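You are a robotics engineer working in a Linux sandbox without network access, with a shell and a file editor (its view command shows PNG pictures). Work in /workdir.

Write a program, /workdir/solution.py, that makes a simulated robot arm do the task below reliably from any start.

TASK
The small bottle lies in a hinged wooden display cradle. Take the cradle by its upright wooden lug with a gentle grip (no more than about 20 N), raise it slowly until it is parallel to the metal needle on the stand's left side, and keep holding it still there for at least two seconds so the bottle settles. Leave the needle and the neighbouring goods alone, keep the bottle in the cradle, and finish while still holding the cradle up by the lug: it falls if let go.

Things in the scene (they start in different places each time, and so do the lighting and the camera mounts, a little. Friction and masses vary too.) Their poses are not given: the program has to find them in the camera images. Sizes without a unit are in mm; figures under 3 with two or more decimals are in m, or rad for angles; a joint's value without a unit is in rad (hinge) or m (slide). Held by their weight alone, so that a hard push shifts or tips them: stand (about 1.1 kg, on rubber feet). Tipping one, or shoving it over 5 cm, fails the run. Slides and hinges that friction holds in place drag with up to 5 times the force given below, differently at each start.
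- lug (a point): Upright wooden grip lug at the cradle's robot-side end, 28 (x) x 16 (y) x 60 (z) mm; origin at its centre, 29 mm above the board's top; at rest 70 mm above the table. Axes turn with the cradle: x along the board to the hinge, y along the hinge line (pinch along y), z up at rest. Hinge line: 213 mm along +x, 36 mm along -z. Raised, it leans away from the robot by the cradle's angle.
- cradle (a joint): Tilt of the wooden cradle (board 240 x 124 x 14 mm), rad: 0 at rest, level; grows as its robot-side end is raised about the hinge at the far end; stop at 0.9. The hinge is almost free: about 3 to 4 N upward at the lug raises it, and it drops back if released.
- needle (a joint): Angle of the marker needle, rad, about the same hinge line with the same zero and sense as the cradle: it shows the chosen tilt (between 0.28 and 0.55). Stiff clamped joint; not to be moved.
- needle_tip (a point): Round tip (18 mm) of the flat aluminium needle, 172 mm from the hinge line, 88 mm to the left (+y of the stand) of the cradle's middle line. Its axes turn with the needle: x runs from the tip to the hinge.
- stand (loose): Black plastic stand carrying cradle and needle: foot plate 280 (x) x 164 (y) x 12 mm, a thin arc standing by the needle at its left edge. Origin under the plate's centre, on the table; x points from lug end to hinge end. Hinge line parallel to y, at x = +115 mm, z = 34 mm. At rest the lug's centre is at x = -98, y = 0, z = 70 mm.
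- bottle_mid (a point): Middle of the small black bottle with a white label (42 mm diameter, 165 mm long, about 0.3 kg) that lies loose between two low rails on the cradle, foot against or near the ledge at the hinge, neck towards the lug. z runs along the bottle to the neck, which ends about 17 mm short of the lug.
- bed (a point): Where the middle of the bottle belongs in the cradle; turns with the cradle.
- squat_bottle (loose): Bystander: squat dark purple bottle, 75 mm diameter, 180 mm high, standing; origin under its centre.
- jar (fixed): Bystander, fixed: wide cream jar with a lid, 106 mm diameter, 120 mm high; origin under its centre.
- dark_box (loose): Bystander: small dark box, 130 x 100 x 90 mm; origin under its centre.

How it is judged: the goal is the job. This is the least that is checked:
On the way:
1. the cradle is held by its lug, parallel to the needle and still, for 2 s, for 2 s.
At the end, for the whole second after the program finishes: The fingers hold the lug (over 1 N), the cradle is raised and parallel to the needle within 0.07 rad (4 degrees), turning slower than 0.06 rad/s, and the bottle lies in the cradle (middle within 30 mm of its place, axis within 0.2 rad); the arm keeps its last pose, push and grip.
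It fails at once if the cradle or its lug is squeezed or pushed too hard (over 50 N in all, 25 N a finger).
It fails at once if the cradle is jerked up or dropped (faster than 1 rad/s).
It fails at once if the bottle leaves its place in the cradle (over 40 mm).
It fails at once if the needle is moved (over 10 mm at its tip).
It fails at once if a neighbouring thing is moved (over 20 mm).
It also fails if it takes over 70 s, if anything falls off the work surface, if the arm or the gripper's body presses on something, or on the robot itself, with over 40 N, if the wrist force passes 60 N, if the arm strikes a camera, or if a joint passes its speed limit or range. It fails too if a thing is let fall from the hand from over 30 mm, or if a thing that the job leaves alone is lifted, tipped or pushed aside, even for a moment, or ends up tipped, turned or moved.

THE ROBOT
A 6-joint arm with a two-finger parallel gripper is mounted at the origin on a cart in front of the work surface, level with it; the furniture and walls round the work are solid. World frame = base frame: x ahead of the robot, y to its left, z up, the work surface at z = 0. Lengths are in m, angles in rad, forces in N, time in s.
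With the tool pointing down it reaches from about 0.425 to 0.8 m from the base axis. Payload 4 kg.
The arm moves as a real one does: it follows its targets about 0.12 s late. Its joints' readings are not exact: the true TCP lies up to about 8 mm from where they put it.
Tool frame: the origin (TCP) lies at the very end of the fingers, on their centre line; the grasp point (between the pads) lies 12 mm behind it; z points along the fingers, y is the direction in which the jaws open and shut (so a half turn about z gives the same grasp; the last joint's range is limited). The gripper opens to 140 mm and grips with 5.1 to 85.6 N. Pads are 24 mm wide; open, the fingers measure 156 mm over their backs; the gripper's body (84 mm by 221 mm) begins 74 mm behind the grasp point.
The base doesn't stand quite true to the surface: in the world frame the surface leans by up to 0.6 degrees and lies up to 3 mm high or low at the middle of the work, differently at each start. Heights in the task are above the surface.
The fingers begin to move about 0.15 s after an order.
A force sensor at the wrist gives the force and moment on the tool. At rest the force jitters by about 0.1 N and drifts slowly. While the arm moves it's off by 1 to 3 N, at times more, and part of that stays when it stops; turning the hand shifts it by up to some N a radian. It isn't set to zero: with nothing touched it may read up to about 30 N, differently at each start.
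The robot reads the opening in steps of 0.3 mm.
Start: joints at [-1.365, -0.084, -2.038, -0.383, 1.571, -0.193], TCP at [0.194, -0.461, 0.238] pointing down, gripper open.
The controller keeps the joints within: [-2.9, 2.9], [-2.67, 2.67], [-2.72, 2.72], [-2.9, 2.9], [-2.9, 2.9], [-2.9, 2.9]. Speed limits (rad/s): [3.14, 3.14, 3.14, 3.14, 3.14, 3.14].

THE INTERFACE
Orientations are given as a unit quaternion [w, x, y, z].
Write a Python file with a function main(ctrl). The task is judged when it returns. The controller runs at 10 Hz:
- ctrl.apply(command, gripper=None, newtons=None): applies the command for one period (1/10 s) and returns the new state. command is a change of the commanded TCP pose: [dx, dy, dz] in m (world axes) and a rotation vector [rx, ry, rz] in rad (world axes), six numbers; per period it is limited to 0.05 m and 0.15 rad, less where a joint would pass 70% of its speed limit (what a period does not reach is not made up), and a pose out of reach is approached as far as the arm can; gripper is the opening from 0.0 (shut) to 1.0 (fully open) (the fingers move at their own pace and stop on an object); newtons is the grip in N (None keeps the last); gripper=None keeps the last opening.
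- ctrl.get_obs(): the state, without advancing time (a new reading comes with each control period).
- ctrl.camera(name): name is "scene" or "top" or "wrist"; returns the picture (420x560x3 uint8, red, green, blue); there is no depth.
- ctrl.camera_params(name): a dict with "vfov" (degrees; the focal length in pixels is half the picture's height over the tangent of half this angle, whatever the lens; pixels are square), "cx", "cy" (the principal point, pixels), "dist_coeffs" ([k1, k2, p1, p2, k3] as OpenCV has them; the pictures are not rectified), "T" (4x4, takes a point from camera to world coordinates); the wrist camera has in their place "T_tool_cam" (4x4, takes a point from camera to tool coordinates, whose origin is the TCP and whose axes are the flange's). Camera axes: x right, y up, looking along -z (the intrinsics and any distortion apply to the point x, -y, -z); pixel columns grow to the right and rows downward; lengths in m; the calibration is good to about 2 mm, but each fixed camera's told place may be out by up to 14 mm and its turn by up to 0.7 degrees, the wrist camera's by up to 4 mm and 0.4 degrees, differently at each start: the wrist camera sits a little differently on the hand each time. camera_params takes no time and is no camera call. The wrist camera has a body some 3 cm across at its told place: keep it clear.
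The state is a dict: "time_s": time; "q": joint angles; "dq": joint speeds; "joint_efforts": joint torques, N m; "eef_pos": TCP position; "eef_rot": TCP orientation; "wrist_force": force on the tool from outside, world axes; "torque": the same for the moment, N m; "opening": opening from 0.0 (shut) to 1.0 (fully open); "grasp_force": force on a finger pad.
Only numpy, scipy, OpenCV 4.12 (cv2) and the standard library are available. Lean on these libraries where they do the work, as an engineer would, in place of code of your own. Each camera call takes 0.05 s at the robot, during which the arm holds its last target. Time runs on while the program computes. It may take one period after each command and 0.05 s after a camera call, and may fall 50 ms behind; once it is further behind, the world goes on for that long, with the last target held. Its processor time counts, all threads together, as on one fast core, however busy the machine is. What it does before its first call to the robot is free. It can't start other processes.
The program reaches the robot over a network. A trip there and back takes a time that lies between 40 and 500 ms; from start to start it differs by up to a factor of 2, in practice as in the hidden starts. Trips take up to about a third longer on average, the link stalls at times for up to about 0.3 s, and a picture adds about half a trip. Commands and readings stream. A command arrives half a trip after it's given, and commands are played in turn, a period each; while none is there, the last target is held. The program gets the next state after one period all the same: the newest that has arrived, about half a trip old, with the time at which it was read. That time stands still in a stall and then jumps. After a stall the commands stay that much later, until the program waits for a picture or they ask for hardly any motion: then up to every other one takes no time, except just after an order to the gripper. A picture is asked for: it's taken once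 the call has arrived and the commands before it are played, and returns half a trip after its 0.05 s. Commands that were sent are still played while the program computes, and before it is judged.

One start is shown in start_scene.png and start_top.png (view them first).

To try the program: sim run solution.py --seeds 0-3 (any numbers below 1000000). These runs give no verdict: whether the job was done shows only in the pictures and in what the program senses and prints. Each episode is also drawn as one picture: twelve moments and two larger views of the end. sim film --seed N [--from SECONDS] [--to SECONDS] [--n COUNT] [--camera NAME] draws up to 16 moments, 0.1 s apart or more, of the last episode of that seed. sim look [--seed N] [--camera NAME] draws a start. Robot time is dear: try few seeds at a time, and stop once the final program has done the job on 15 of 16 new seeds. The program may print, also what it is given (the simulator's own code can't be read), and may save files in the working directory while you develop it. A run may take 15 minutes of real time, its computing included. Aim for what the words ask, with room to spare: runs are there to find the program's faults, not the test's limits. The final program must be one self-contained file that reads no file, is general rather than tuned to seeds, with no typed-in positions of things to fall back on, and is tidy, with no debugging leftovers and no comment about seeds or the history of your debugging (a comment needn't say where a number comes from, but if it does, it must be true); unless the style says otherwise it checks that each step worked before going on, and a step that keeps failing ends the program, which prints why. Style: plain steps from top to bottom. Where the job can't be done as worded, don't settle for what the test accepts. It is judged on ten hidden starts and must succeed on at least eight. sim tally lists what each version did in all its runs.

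View /workdir/start_scene.png

View /workdir/start_top.png

```bash
cd /workdir; ls -la; sim --help; nproc; python3 -c "import scipy, numpy; print(scipy.__version__, numpy.__version__)"
```

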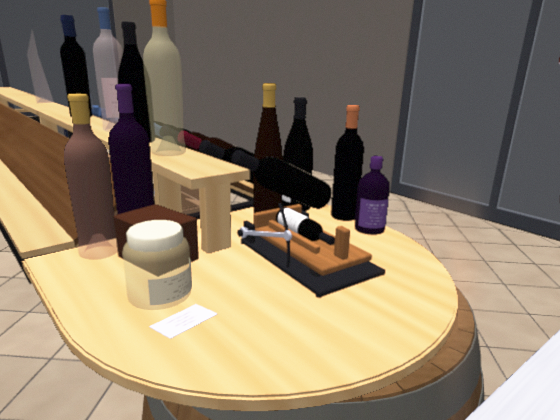

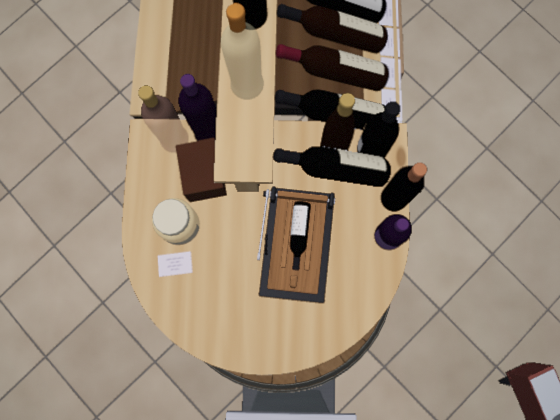

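```text
total 636
drwxr-xr-x  3 agent agent   4096 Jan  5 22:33 .
drwxr-xr-x 23 root  root    4096 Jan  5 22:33 ..
drwxr-xr-x  2 agent agent   4096 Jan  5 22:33 pics
-rw-r--r--  1 agent agent 348617 Jan  1  1970 start_scene.png
-rw-r--r--  1 agent agent 284793 Jan  1  1970 start_top.png
usage: sim [-h] {run,look,film,tally} ...

positional arguments:
  {run,look,film,tally}

options:
  -h, --help            show this help message and exit
4
1.16.1 2.3.5
```

```bash
cd /workdir; for c in run look film tally; do sim $c --help; done; ls pics; for s in 1 2 3; do sim look --seed $s; done; sim look --seed 1 --camera wrist
```

```text
usage: sim run [-h] [--seeds SEEDS] [--film] program

positional arguments:
  program

options:
  -h, --help     show this help message and exit
  --seeds SEEDS
  --film
usage: sim look [-h] [--seed SEED] [--camera CAMERA]

options:
  -h, --help       show this help message and exit
  --seed SEED
  --camera CAMERA
usage: sim film [-h] [--seed SEED] [--from START] [--to STOP] [--n N]
                [--camera CAMERA]

options:
  -h, --help       show this help message and exit
  --seed SEED
  --from START
  --to STOP
  --n N
  --camera CAMERA
usage: sim tally [-h] [program]

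positional arguments:
  program

options:
  -h, --help  show this help message and exit
picture: /workdir/pics/look_1.png
picture: /workdir/pics/look_2.png
picture: /workdir/pics/look_3.png
picture: /workdir/pics/look_4.png
```

View /workdir/pics/look_1.png

View /workdir/pics/look_2.png

View /workdir/pics/look_3.png

View /workdir/pics/look_4.png

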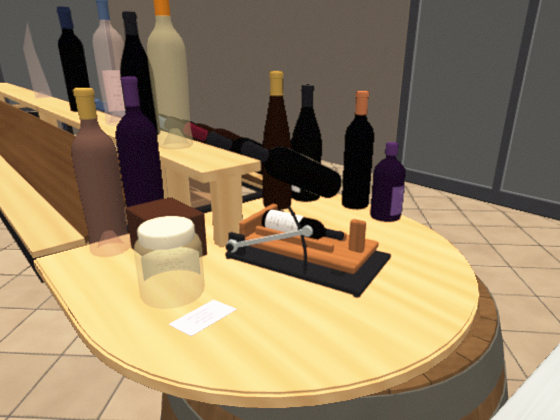

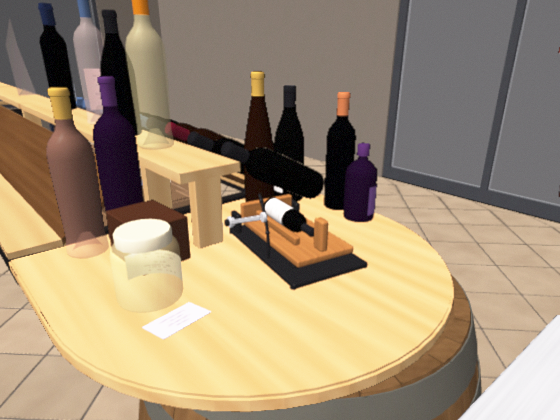

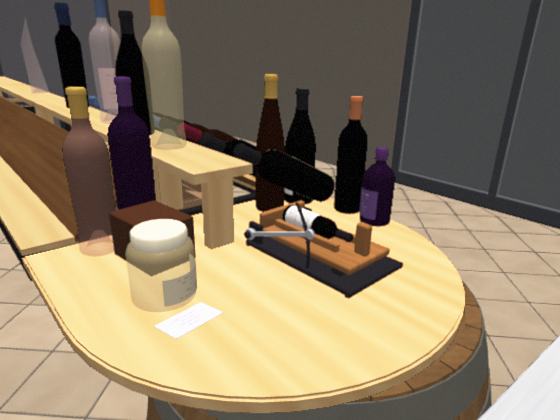

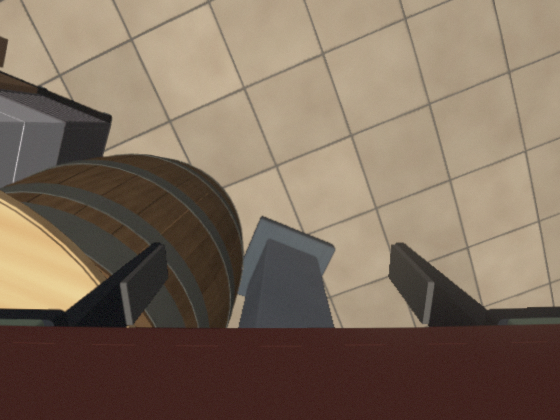

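```bash
cd /workdir; mkdir -p d; cat > cap.py <<'E'
import numpy as np, cv2, pickle, time, os
def main(ctrl):
    o=ctrl.get_obs()
    D={'obs':o}
    for n in ['scene','top','wrist']:
        D[n]=(ctrl.camera(n),ctrl.camera_params(n))
        print(n,D[n][1], ctrl.get_obs()['time_s'])
    print(o)
    k='%08d'%int(abs(D['top'][1]['T'][0][3])*1e8)
    print(k)
    pickle.dump(D,open('d/cap_%s.pkl'%k,'wb'))
E
sim run cap.py --seeds 0-7 > cap.log; head -60 cap.log; grep -E '^ *[0-9]{8}|seed' cap.log; ls d
```

```text
seed 0: ran (2.05 s)
  peaks (forces smoothed over 0.04 s; joint_speed as a share of its limit): {'wrist_N': 0.44, 'joint_speed': 0.0}
  printed:
    scene {'vfov': 53.215468454722895, 'cx': 282.83260749727066, 'cy': 214.99252166158857, 'dist_coeffs': array([0.03697949, 0.        , 0.        , 0.        , 0.        ]), 'T': array([[-0.68042376,  0.25260717, -0.68790488,  0.0130005 ],
           [-0.73217059, -0.27381492,  0.62365985,  0.52444206],
           [-0.03081767,  0.92801671,  0.37126172,  0.37984302],
           [ 0.        ,  0.        ,  0.        ,  1.        ]])} 0.175
    top {'vfov': 42.46016456452306, 'cx': 280.5375720746133, 'cy': 215.4724569228427, 'dist_coeffs': array([-0.12232862,  0.        ,  0.        ,  0.        ,  0.        ]), 'T': array([[-0.0030892 ,  0.98503966, -0.1723001 ,  0.39876787],
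           [-0.99998762, -0.00371519, -0.00331076,  0.03697951],
           [-0.00390135,  0.17228774,  0.98503894,  1.37193635],
           [ 0.        ,  0.        ,  0.        ,  1.        ]])} 0.4333
    wrist {'vfov': 68.22314556699418, 'cx': 281.0633543843756, 'cy': 212.08825878768863, 'dist_coeffs': array([-0.03444506,  0.        ,  0.        ,  0.        ,  0.        ]), 'T_tool_cam': array([[-9.78865240e-04,  9.65082215e-01,  2.61945339e-01,
             7.95200713e-02],
           [ 9.99999433e-01,  8.34707688e-04,  6.61600396e-04,
            -3.74832921e-04],
           [ 4.19850986e-04,  2.61945839e-01, -9.65082484e-01,
            -1.80059827e-01],
           [ 0.00000000e+00,  0.00000000e+00,  0.00000000e+00,
             1.00000000e+00]])} 0.6833
    {'time_s': 0.0, 'q': array([-1.36441783, -0.07928511, -2.04723911, -0.3786451 ,  1.5708386 ,
           -0.19250578]), 'dq': array([ 2.13578497e-04, -3.31535698e-03,  1.93925047e-03, -3.76881778e-03,
           -2.13257287e-03,  5.63451298e-06]), 'joint_efforts': array([-4.79230063e-02, -2.32394910e+01,  2.60317217e+01, -6.13730714e+00,
           -1.42449866e-02,  2.15835514e-02]), 'eef_pos': array([ 0.19316506, -0.45577072,  0.23044185]), 'eef_rot': array([-0.00651458,  0.83314799, -0.55297265, -0.00657549]), 'wrist_force': array([  9.47151895,  18.52274097, -31.04590627]), 'torque': array([ 0.58834017, -0.02852033,  0.16395154]), 'grasp_force': 0.0, 'opening': 1.0005339598462195}
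    39876786
seed 1: ran (2.27 s)
  peaks (forces smoothed over 0.04 s; joint_speed as a share of its limit): {'wrist_N': 0.11, 'joint_speed': 0.0}
  printed:
    scene {'vfov': 53.215468454722895, 'cx': 282.83260749727066, 'cy': 214.99252166158857, 'dist_coeffs': array([0.03697949, 0.        , 0.        , 0.        , 0.        ]), 'T': array([[-0.64571021,  0.28366955, -0.70893576,  0.03564096],
           [-0.76357838, -0.24295189,  0.59826619,  0.54747279],
           [-0.00252738,  0.92763461,  0.37348045,  0.37365503],
           [ 0.        ,  0.        ,  0.        ,  1.        ]])} 0.2167
    top {'vfov': 42.46016456452306, 'cx': 280.5375720746133, 'cy': 215.4724569228427, 'dist_coeffs': array([-0.12232862,  0.        ,  0.        ,  0.        ,  0.        ]), 'T': array([[-1.88272539e-02,  9.89864957e-01, -1.40758311e-01,
             3.99664815e-01],
           [-9.99822505e-01, -1.87386680e-02,  1.95484956e-03,
             3.76887428e-02],
           [-7.02586192e-04,  1.40770132e-01,  9.90042058e-01,
             1.35997545e+00],
           [ 0.00000000e+00,  0.00000000e+00,  0.00000000e+00,
             1.00000000e+00]])} 0.55
    wrist {'vfov': 68.22314556699418, 'cx': 281.0633543843756, 'cy': 212.08825878768863, 'dist_coeffs': array([-0.03444506,  0.        ,  0.        ,  0.        ,  0.        ]), 'T_tool_cam': array([[-9.78865240e-04,  9.65082215e-01,  2.61945339e-01,
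             7.95204095e-02],
           [ 9.99999433e-01,  8.34707688e-04,  6.61600396e-04,
            -3.78185448e-04],
           [ 4.19850986e-04,  2.61945839e-01, -9.65082484e-01,
            -1.80059433e-01],
           [ 0.00000000e+00,  0.00000000e+00,  0.00000000e+00,
             1.00000000e+00]])} 0.8833
    {'time_s': 0.0, 'q': array([-1.36453452, -0.08372716, -2.04725521, -0.37857177,  1.57078625,
           -0.19249977]), 'dq': array([-0.00204548,  0.00043161, -0.00122721, -0.00094171,  0.00134748,
            0.00202038]), 'joint_efforts': array([  0.22919109, -26.28389862,  25.89086565,  -6.13858147,
             0.0603719 ,   0.05027286]), 'eef_pos': array([ 0.19315702, -0.45607556,  0.23257534]), 'eef_rot': array([-0.0049681 ,  0.833129  , -0.55303341, -0.00504413]), 'wrist_force': array([  2.84633132, -17.43119649,  -7.99948013]), 'torque': array([0.05639114, 0.00920717, 0.0206115 ]), 'grasp_force': 0.0, 'opening': 1.0005339598462195}
    39966481
seed 2: ran (2.43 s)
  peaks (forces smoothed over 0.04 s; joint_speed as a share of its limit): {'wrist_N': 0.08, 'joint_speed': 0.0}
  printed:
    scene {'vfov': 53.215468454722895, 'cx': 282.83260749727066, 'cy': 214.99252166158857, 'dist_coeffs': array([0.03697949, 0.        , 0.        , 0.        , 0.        ]), 'T': array([[-0.65796673,  0.280276  , -0.69894574,  0.00504385],
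           [-0.75299114, -0.25617461,  0.6061179 ,  0.53008759],
           [-0.00917185,  0.92510536,  0.37959971,  0.37678599],
           [ 0.        ,  0.        ,  0.        ,  1.        ]])} 0.2667
    top {'vfov': 42.46016456452306, 'cx': 280.5375720746133, 'cy': 215.4724569228427, 'dist_coeffs': array([-0.12232862,  0.        ,  0.        ,  0.        ,  0.        ]), 'T': array([[-0.03028077,  0.98433096, -0.17371138,  0.37924241],
seed 0: ran (2.05 s)
    39876786
seed 1: ran (2.27 s)
    39966481
seed 2: ran (2.43 s)
    37924240
seed 3: ran (2.08 s)
    38224761
seed 4: ran (2.13 s)
    39988369
seed 5: ran (2.12 s)
    36809597
seed 6: ran (2.15 s)
    38209903
seed 7: ran (2.18 s)
    38076726
cap_36809597.pkl
cap_37924240.pkl
cap_38076726.pkl
cap_38209903.pkl
cap_38224761.pkl
cap_39876786.pkl
cap_39966481.pkl
cap_39988369.pkl
```

```bash
cd /workdir; i=0; for k in 39876786 39966481 37924240 38224761 39988369 36809597 38209903 38076726; do mv d/cap_$k.pkl d/cap$i.pkl; i=$((i+1)); done
cat > v.py <<'E'
import numpy as np, cv2, pickle
def proj(P,p,T):
    f=210/np.tan(np.radians(p['vfov']/2)); X=(P-T[:3,3])@T[:3,:3]*[1,-1,-1]
    x=X[...,:2]/X[...,2:]; x=x*(1+p['dist_coeffs'][0]*(x**2).sum(-1,keepdims=True))
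    return x*f+[p['cx'],p['cy']]
ims=[]
for i in range(8):
    im,p=pickle.load(open(f'd/cap{i}.pkl','rb'))['top']
    X,Y=np.meshgrid(np.arange(1.0,.35,-.0015),np.arange(.35,-.35,-.0015),indexing='ij')
    uv=proj(np.dstack([X,Y,0*X+.012]),p,p['T']).astype('f4')
    o=cv2.remap(im,uv,None,cv2.INTER_CUBIC)[...,::-1].copy()
    for x in np.arange(.4,1,.1):
        for y in np.arange(-.3,.31,.1): cv2.circle(o,(int((.35-y)/.0015),int((1-x)/.0015)),1,(255,0,0),-1)
    ims.append(o)
cv2.imwrite('o.png',np.vstack([np.hstack(ims[:4]),np.hstack(ims[4:])]))
E
python3 v.py
```

View /workdir/o.png

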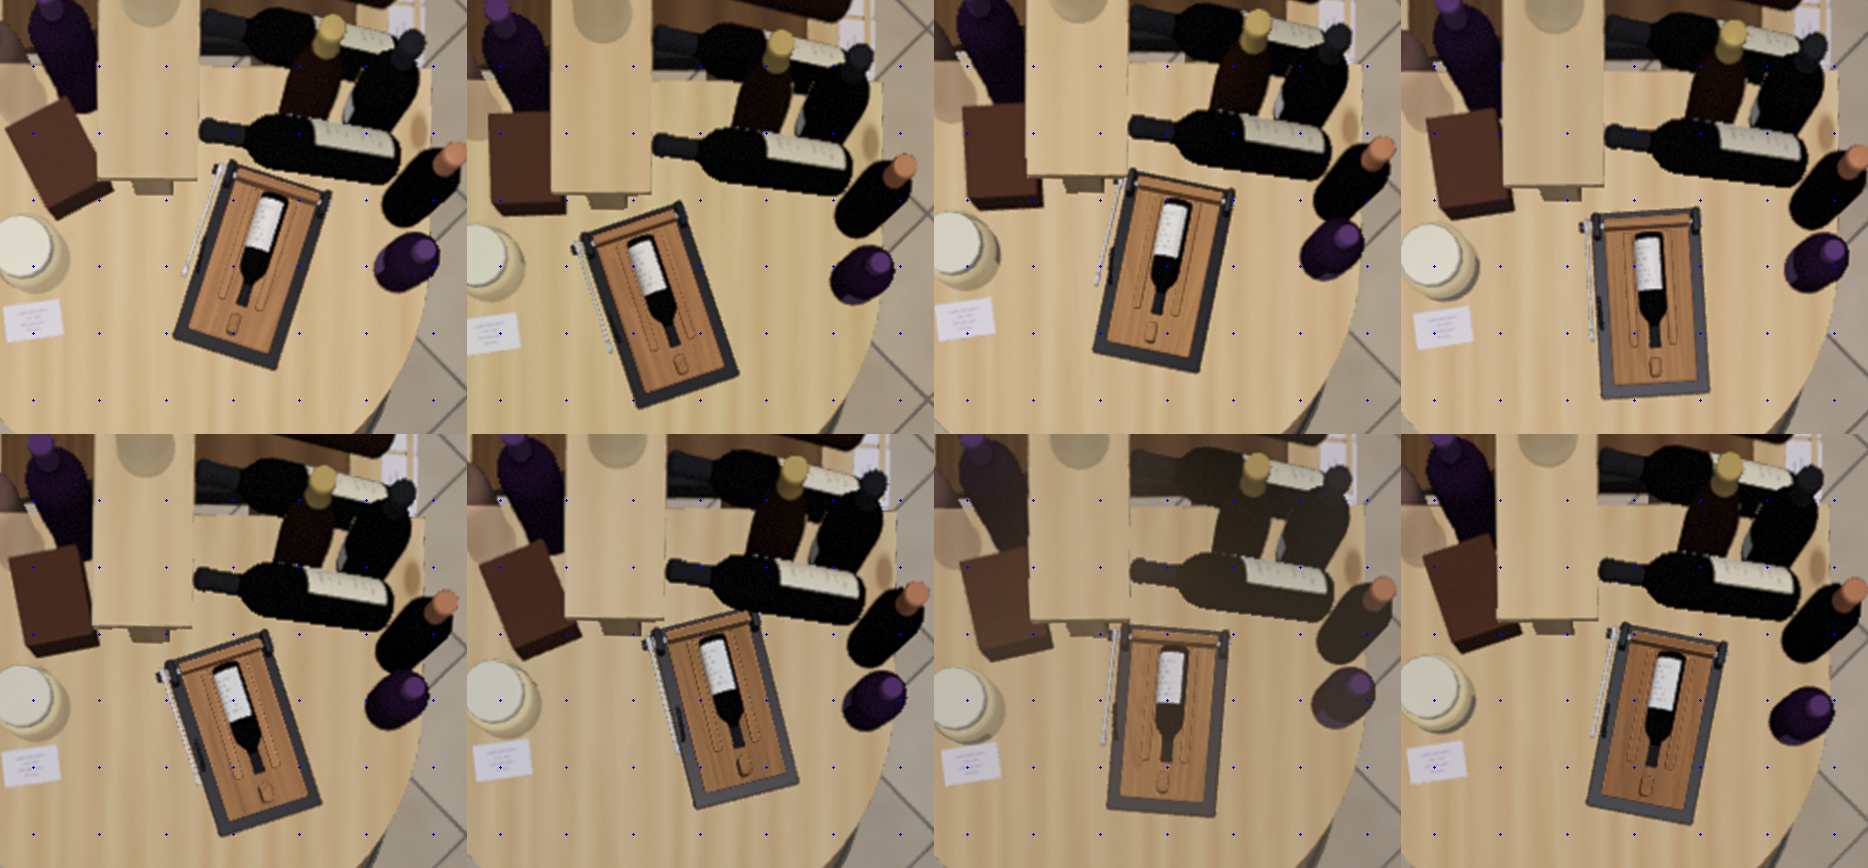

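```bash
cd /workdir; cat > base.py <<'E'
import cv2
import numpy as np
from scipy.spatial.transform import Rotation
from scipy.optimize import least_squares

def pose(xyz=(0, 0, 0), rotvec=(0, 0, 0)):
    T = np.eye(4)
    T[:3, :3] = Rotation.from_rotvec(rotvec).as_matrix()
    T[:3, 3] = xyz
    return T
def transform(T, p): return np.asarray(p) @ T[:3, :3].T + T[:3, 3]
def tool_pose(o):
    return pose(o["eef_pos"], Rotation.from_quat(o["eef_rot"], scalar_first=True).as_rotvec())
def difference(a,b):
    return np.r_[a[:3,3]-b[:3,3], Rotation.from_matrix(a[:3,:3]@b[:3,:3].T).as_rotvec()]
class View:
    def __init__(s,image,p,obs):
        s.image=image; s.T=np.array(p['T']) if 'T' in p else tool_pose(obs)@p['T_tool_cam']
        s.f=210/np.tan(np.radians(p['vfov']/2)); s.p=p
    def project(s,P):
        X=transform(np.linalg.inv(s.T),P)*[1,-1,-1]
        x=X[...,:2]/X[...,2:]; x=x*(1+s.p['dist_coeffs'][0]*(x**2).sum(-1,keepdims=True))
        return x*s.f+[s.p['cx'],s.p['cy']]
def find_stand(view):
    cell=.003
    xs,ys=np.arange(.25,.95,cell),np.arange(-.45,.45,cell)
    X,Y=np.meshgrid(xs,ys,indexing='ij')
    uv=view.project(np.dstack([X,Y,0*X+.02])).astype('f4')
    plan=cv2.remap(view.image[...,0].astype('f4'),uv,None,cv2.INTER_LINEAR)
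    half=60
    U,V=np.mgrid[-half:half+1,-half:half+1]*cell
    best=(-1,None)
    for yaw in np.arange(-.8,.8,.03):
        x,y=U*np.cos(yaw)+V*np.sin(yaw),abs(V*np.cos(yaw)-U*np.sin(yaw))
        t=np.ones(U.shape,'f4')
        t[(abs(x)<.14)&(y<.082)]=0.1
        t[(abs(x+.002)<.12)&(y<.062)]=.7
        mask=(x>-.155)&(x<.13)&(y<.095)&((y>.025)|(x<-.08))
        sc=np.nan_to_num(cv2.matchTemplate(plan,t,cv2.TM_CCOEFF_NORMED,mask=mask.astype('f4')),posinf=0)
        i,j=np.unravel_index(sc.argmax(),sc.shape)
        if sc[i,j]>best[0]: best=(sc[i,j],pose((xs[i+half],ys[j+half],0),(0,0,yaw)))
    return best
class Arm:
    def __init__(s,c): s.c=c; s.target=tool_pose(c.get_obs())
    def step(s,T):
        o=s.c.apply(difference(T,s.target)); s.target=T; return o
    def wait(s,t):
        for _ in range(round(t*10)): o=s.c.apply(np.zeros(6))
        return o
    def move(s,goal,v=.2,w=.7):
        s.target=a=tool_pose(s.c.get_obs()); d=difference(goal,a)
        n=int(max(4,15*np.linalg.norm(d[:3])/v,15*np.linalg.norm(d[3:])/w))
        for u in np.arange(1,n+1)/n:
            u=u*u*(3-2*u); T=pose(rotvec=u*d[3:])@a; T[:3,3]=a[:3,3]+u*d[:3]; s.step(T)
        return s.wait(1.0)
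DOWN=pose(rotvec=(np.pi,0,0))
E
cat > t.py <<'E'
from base import *
import pickle,time
for i in range(8):
    D=pickle.load(open(f'd/cap{i}.pkl','rb')); t=time.process_time()
    s,T=find_stand(View(*D['top'],None)); print(s,difference(T,np.eye(4)).round(3),time.process_time()-t)
E
python3 t.py
cat base.py > cap2.py; cat >> cap2.py <<'E'
import pickle
def main(ctrl):
    D=[]
    def snap(n):
        im=ctrl.camera(n); D.append((n,im,ctrl.camera_params(n),ctrl.get_obs())); return View(*D[-1][1:])
    s,S=find_stand(snap('top')); snap('scene'); snap('wrist')
    arm=Arm(ctrl)
    ctrl.apply(np.zeros(6),gripper=.35,newtons=10); arm.wait(2); snap('wrist')
    arm.move(pose((.42,-.25,.30),(0,0,-.5))@DOWN,.3,1)
    for T in [pose((-.05,0,.24)),pose((-.06,.15,.2),(-.5,0,0)),pose((-.06,.0,.2)),pose((-.098,0,.135))]:
        G=S@T@DOWN; o=arm.move(G); print(o['time_s'],o['q'].round(2),difference(G,tool_pose(o)).round(4),o['wrist_force'].round(1),o['opening']); snap('wrist')
    snap('scene')
    pickle.dump(D,open('d/b_%08d.pkl'%int(abs(D[0][2]['T'][0][3])*1e8),'wb'))
E
sim run cap2.py --seeds 0,1,6
```

```text
0.89257663 [ 0.601 -0.027  0.     0.     0.    -0.32 ] 0.34034776200000005
0.8701119 [0.544 0.063 0.    0.    0.    0.31 ] 0.33605345899999994
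0.8869953 [ 0.592  0.006  0.     0.     0.    -0.2  ] 0.32621598100000004
0.864821 [ 0.547 -0.024  0.     0.     0.     0.07 ] 0.3201774860000002
0.86245084 [ 0.553 -0.015  0.     0.     0.     0.31 ] 0.3213289269999997
0.8101698 [ 0.592 -0.036  0.     0.     0.     0.25 ] 0.32366801899999986
0.8953088 [ 0.571  0.     0.     0.     0.    -0.08 ] 0.3243971189999999
0.8862249 [ 0.565 -0.033  0.     0.     0.    -0.2  ] 0.31983889600000026
seed 0: ran (17.46 s, 0.4 s of it while the program computed)
  peaks (forces smoothed over 0.04 s; joint_speed as a share of its limit): {'wrist_N': 1.9, 'joint_speed': 0.29}
  printed:
    9.0583 [-0.19  0.09 -1.86 -0.38  1.57  0.13] [-0.0001 -0.0001 -0.0001  0.0001  0.0003 -0.0003] [  8.7  18.4 -31.2] 0.35080449950163745
    11.4167 [ 0.24  0.51 -1.34  0.01  1.15  0.62] [-0.      0.      0.     -0.     -0.      0.0001] [  8.7  18.3 -31.6] 0.35080449950163745
    13.8083 [-0.19  0.12 -1.97 -0.52  1.57  0.13] [-0.     -0.0002 -0.0001  0.0001  0.0001 -0.0004] [  8.7  18.6 -31.2] 0.35080449950163745
    15.575 [-0.18  0.15 -2.19 -0.77  1.57  0.14] [-0.0001  0.     -0.0002 -0.      0.0003 -0.    ] [  8.8  18.4 -31.1] 0.35080449950163745
seed 1: ran (18.24 s, 0.4 s of it while the program computed)
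  peaks (forces smoothed over 0.04 s; joint_speed as a share of its limit): {'wrist_N': 1.74, 'joint_speed': 0.25}
  printed:
    9.4917 [-0.1  -0.09 -2.04 -0.38  1.57 -0.41] [-0.0002 -0.     -0.0001  0.0002  0.0003 -0.0004] [  2.8 -16.7  -8. ] 0.35080449950163745
    11.925 [ 0.46  0.03 -2.12 -0.49  1.08  0.17] [-0.      0.     -0.     -0.0002  0.0001  0.0002] [  3.  -16.9  -8.1] 0.35080449950163745
    14.375 [-0.1  -0.06 -2.15 -0.52  1.57 -0.42] [ 0.0001 -0.0003  0.      0.0001  0.0001 -0.0006] [  2.9 -16.6  -8.1] 0.35080449950163745
    16.2 [-0.14 -0.02 -2.38 -0.79  1.57 -0.45] [-0.0001 -0.     -0.0001 -0.      0.0003 -0.    ] [  2.5 -16.8  -8.1] 0.35080449950163745
seed 6: ran (17.75 s, 0.4 s of it while the program computed)
  peaks (forces smoothed over 0.04 s; joint_speed as a share of its limit): {'wrist_N': 3.99, 'joint_speed': 0.23}
  printed:
    9.175 [-0.18 -0.02 -1.97 -0.38  1.57 -0.1 ] [-0.0002 -0.0001 -0.0001  0.0001  0.0003 -0.0004] [-10.3  24.5   2.9] 0.35080449950163745
    11.5917 [ 0.32  0.28 -1.72 -0.21  1.11  0.45] [ 0.      0.0001  0.0002  0.     -0.0003  0.0001] [-10.3  24.2   2.8] 0.35080449950163745
    13.9917 [-0.18  0.01 -2.08 -0.52  1.57 -0.1 ] [-0.0001 -0.0002 -0.0003  0.0002  0.0006 -0.0004] [-10.3  24.5   2.7] 0.35080449950163745
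    15.7833 [-0.19  0.05 -2.31 -0.79  1.57 -0.11] [-0.0001  0.     -0.0001  0.      0.0002  0.    ] [-10.3  24.5   2.8] 0.35080449950163745
seed 0 drawn, picture: /workdir/pics/film_11_0.png
seed 1 drawn, picture: /workdir/pics/film_11_1.png
seed 6 drawn, picture: /workdir/pics/film_11_6.png
3 run
```

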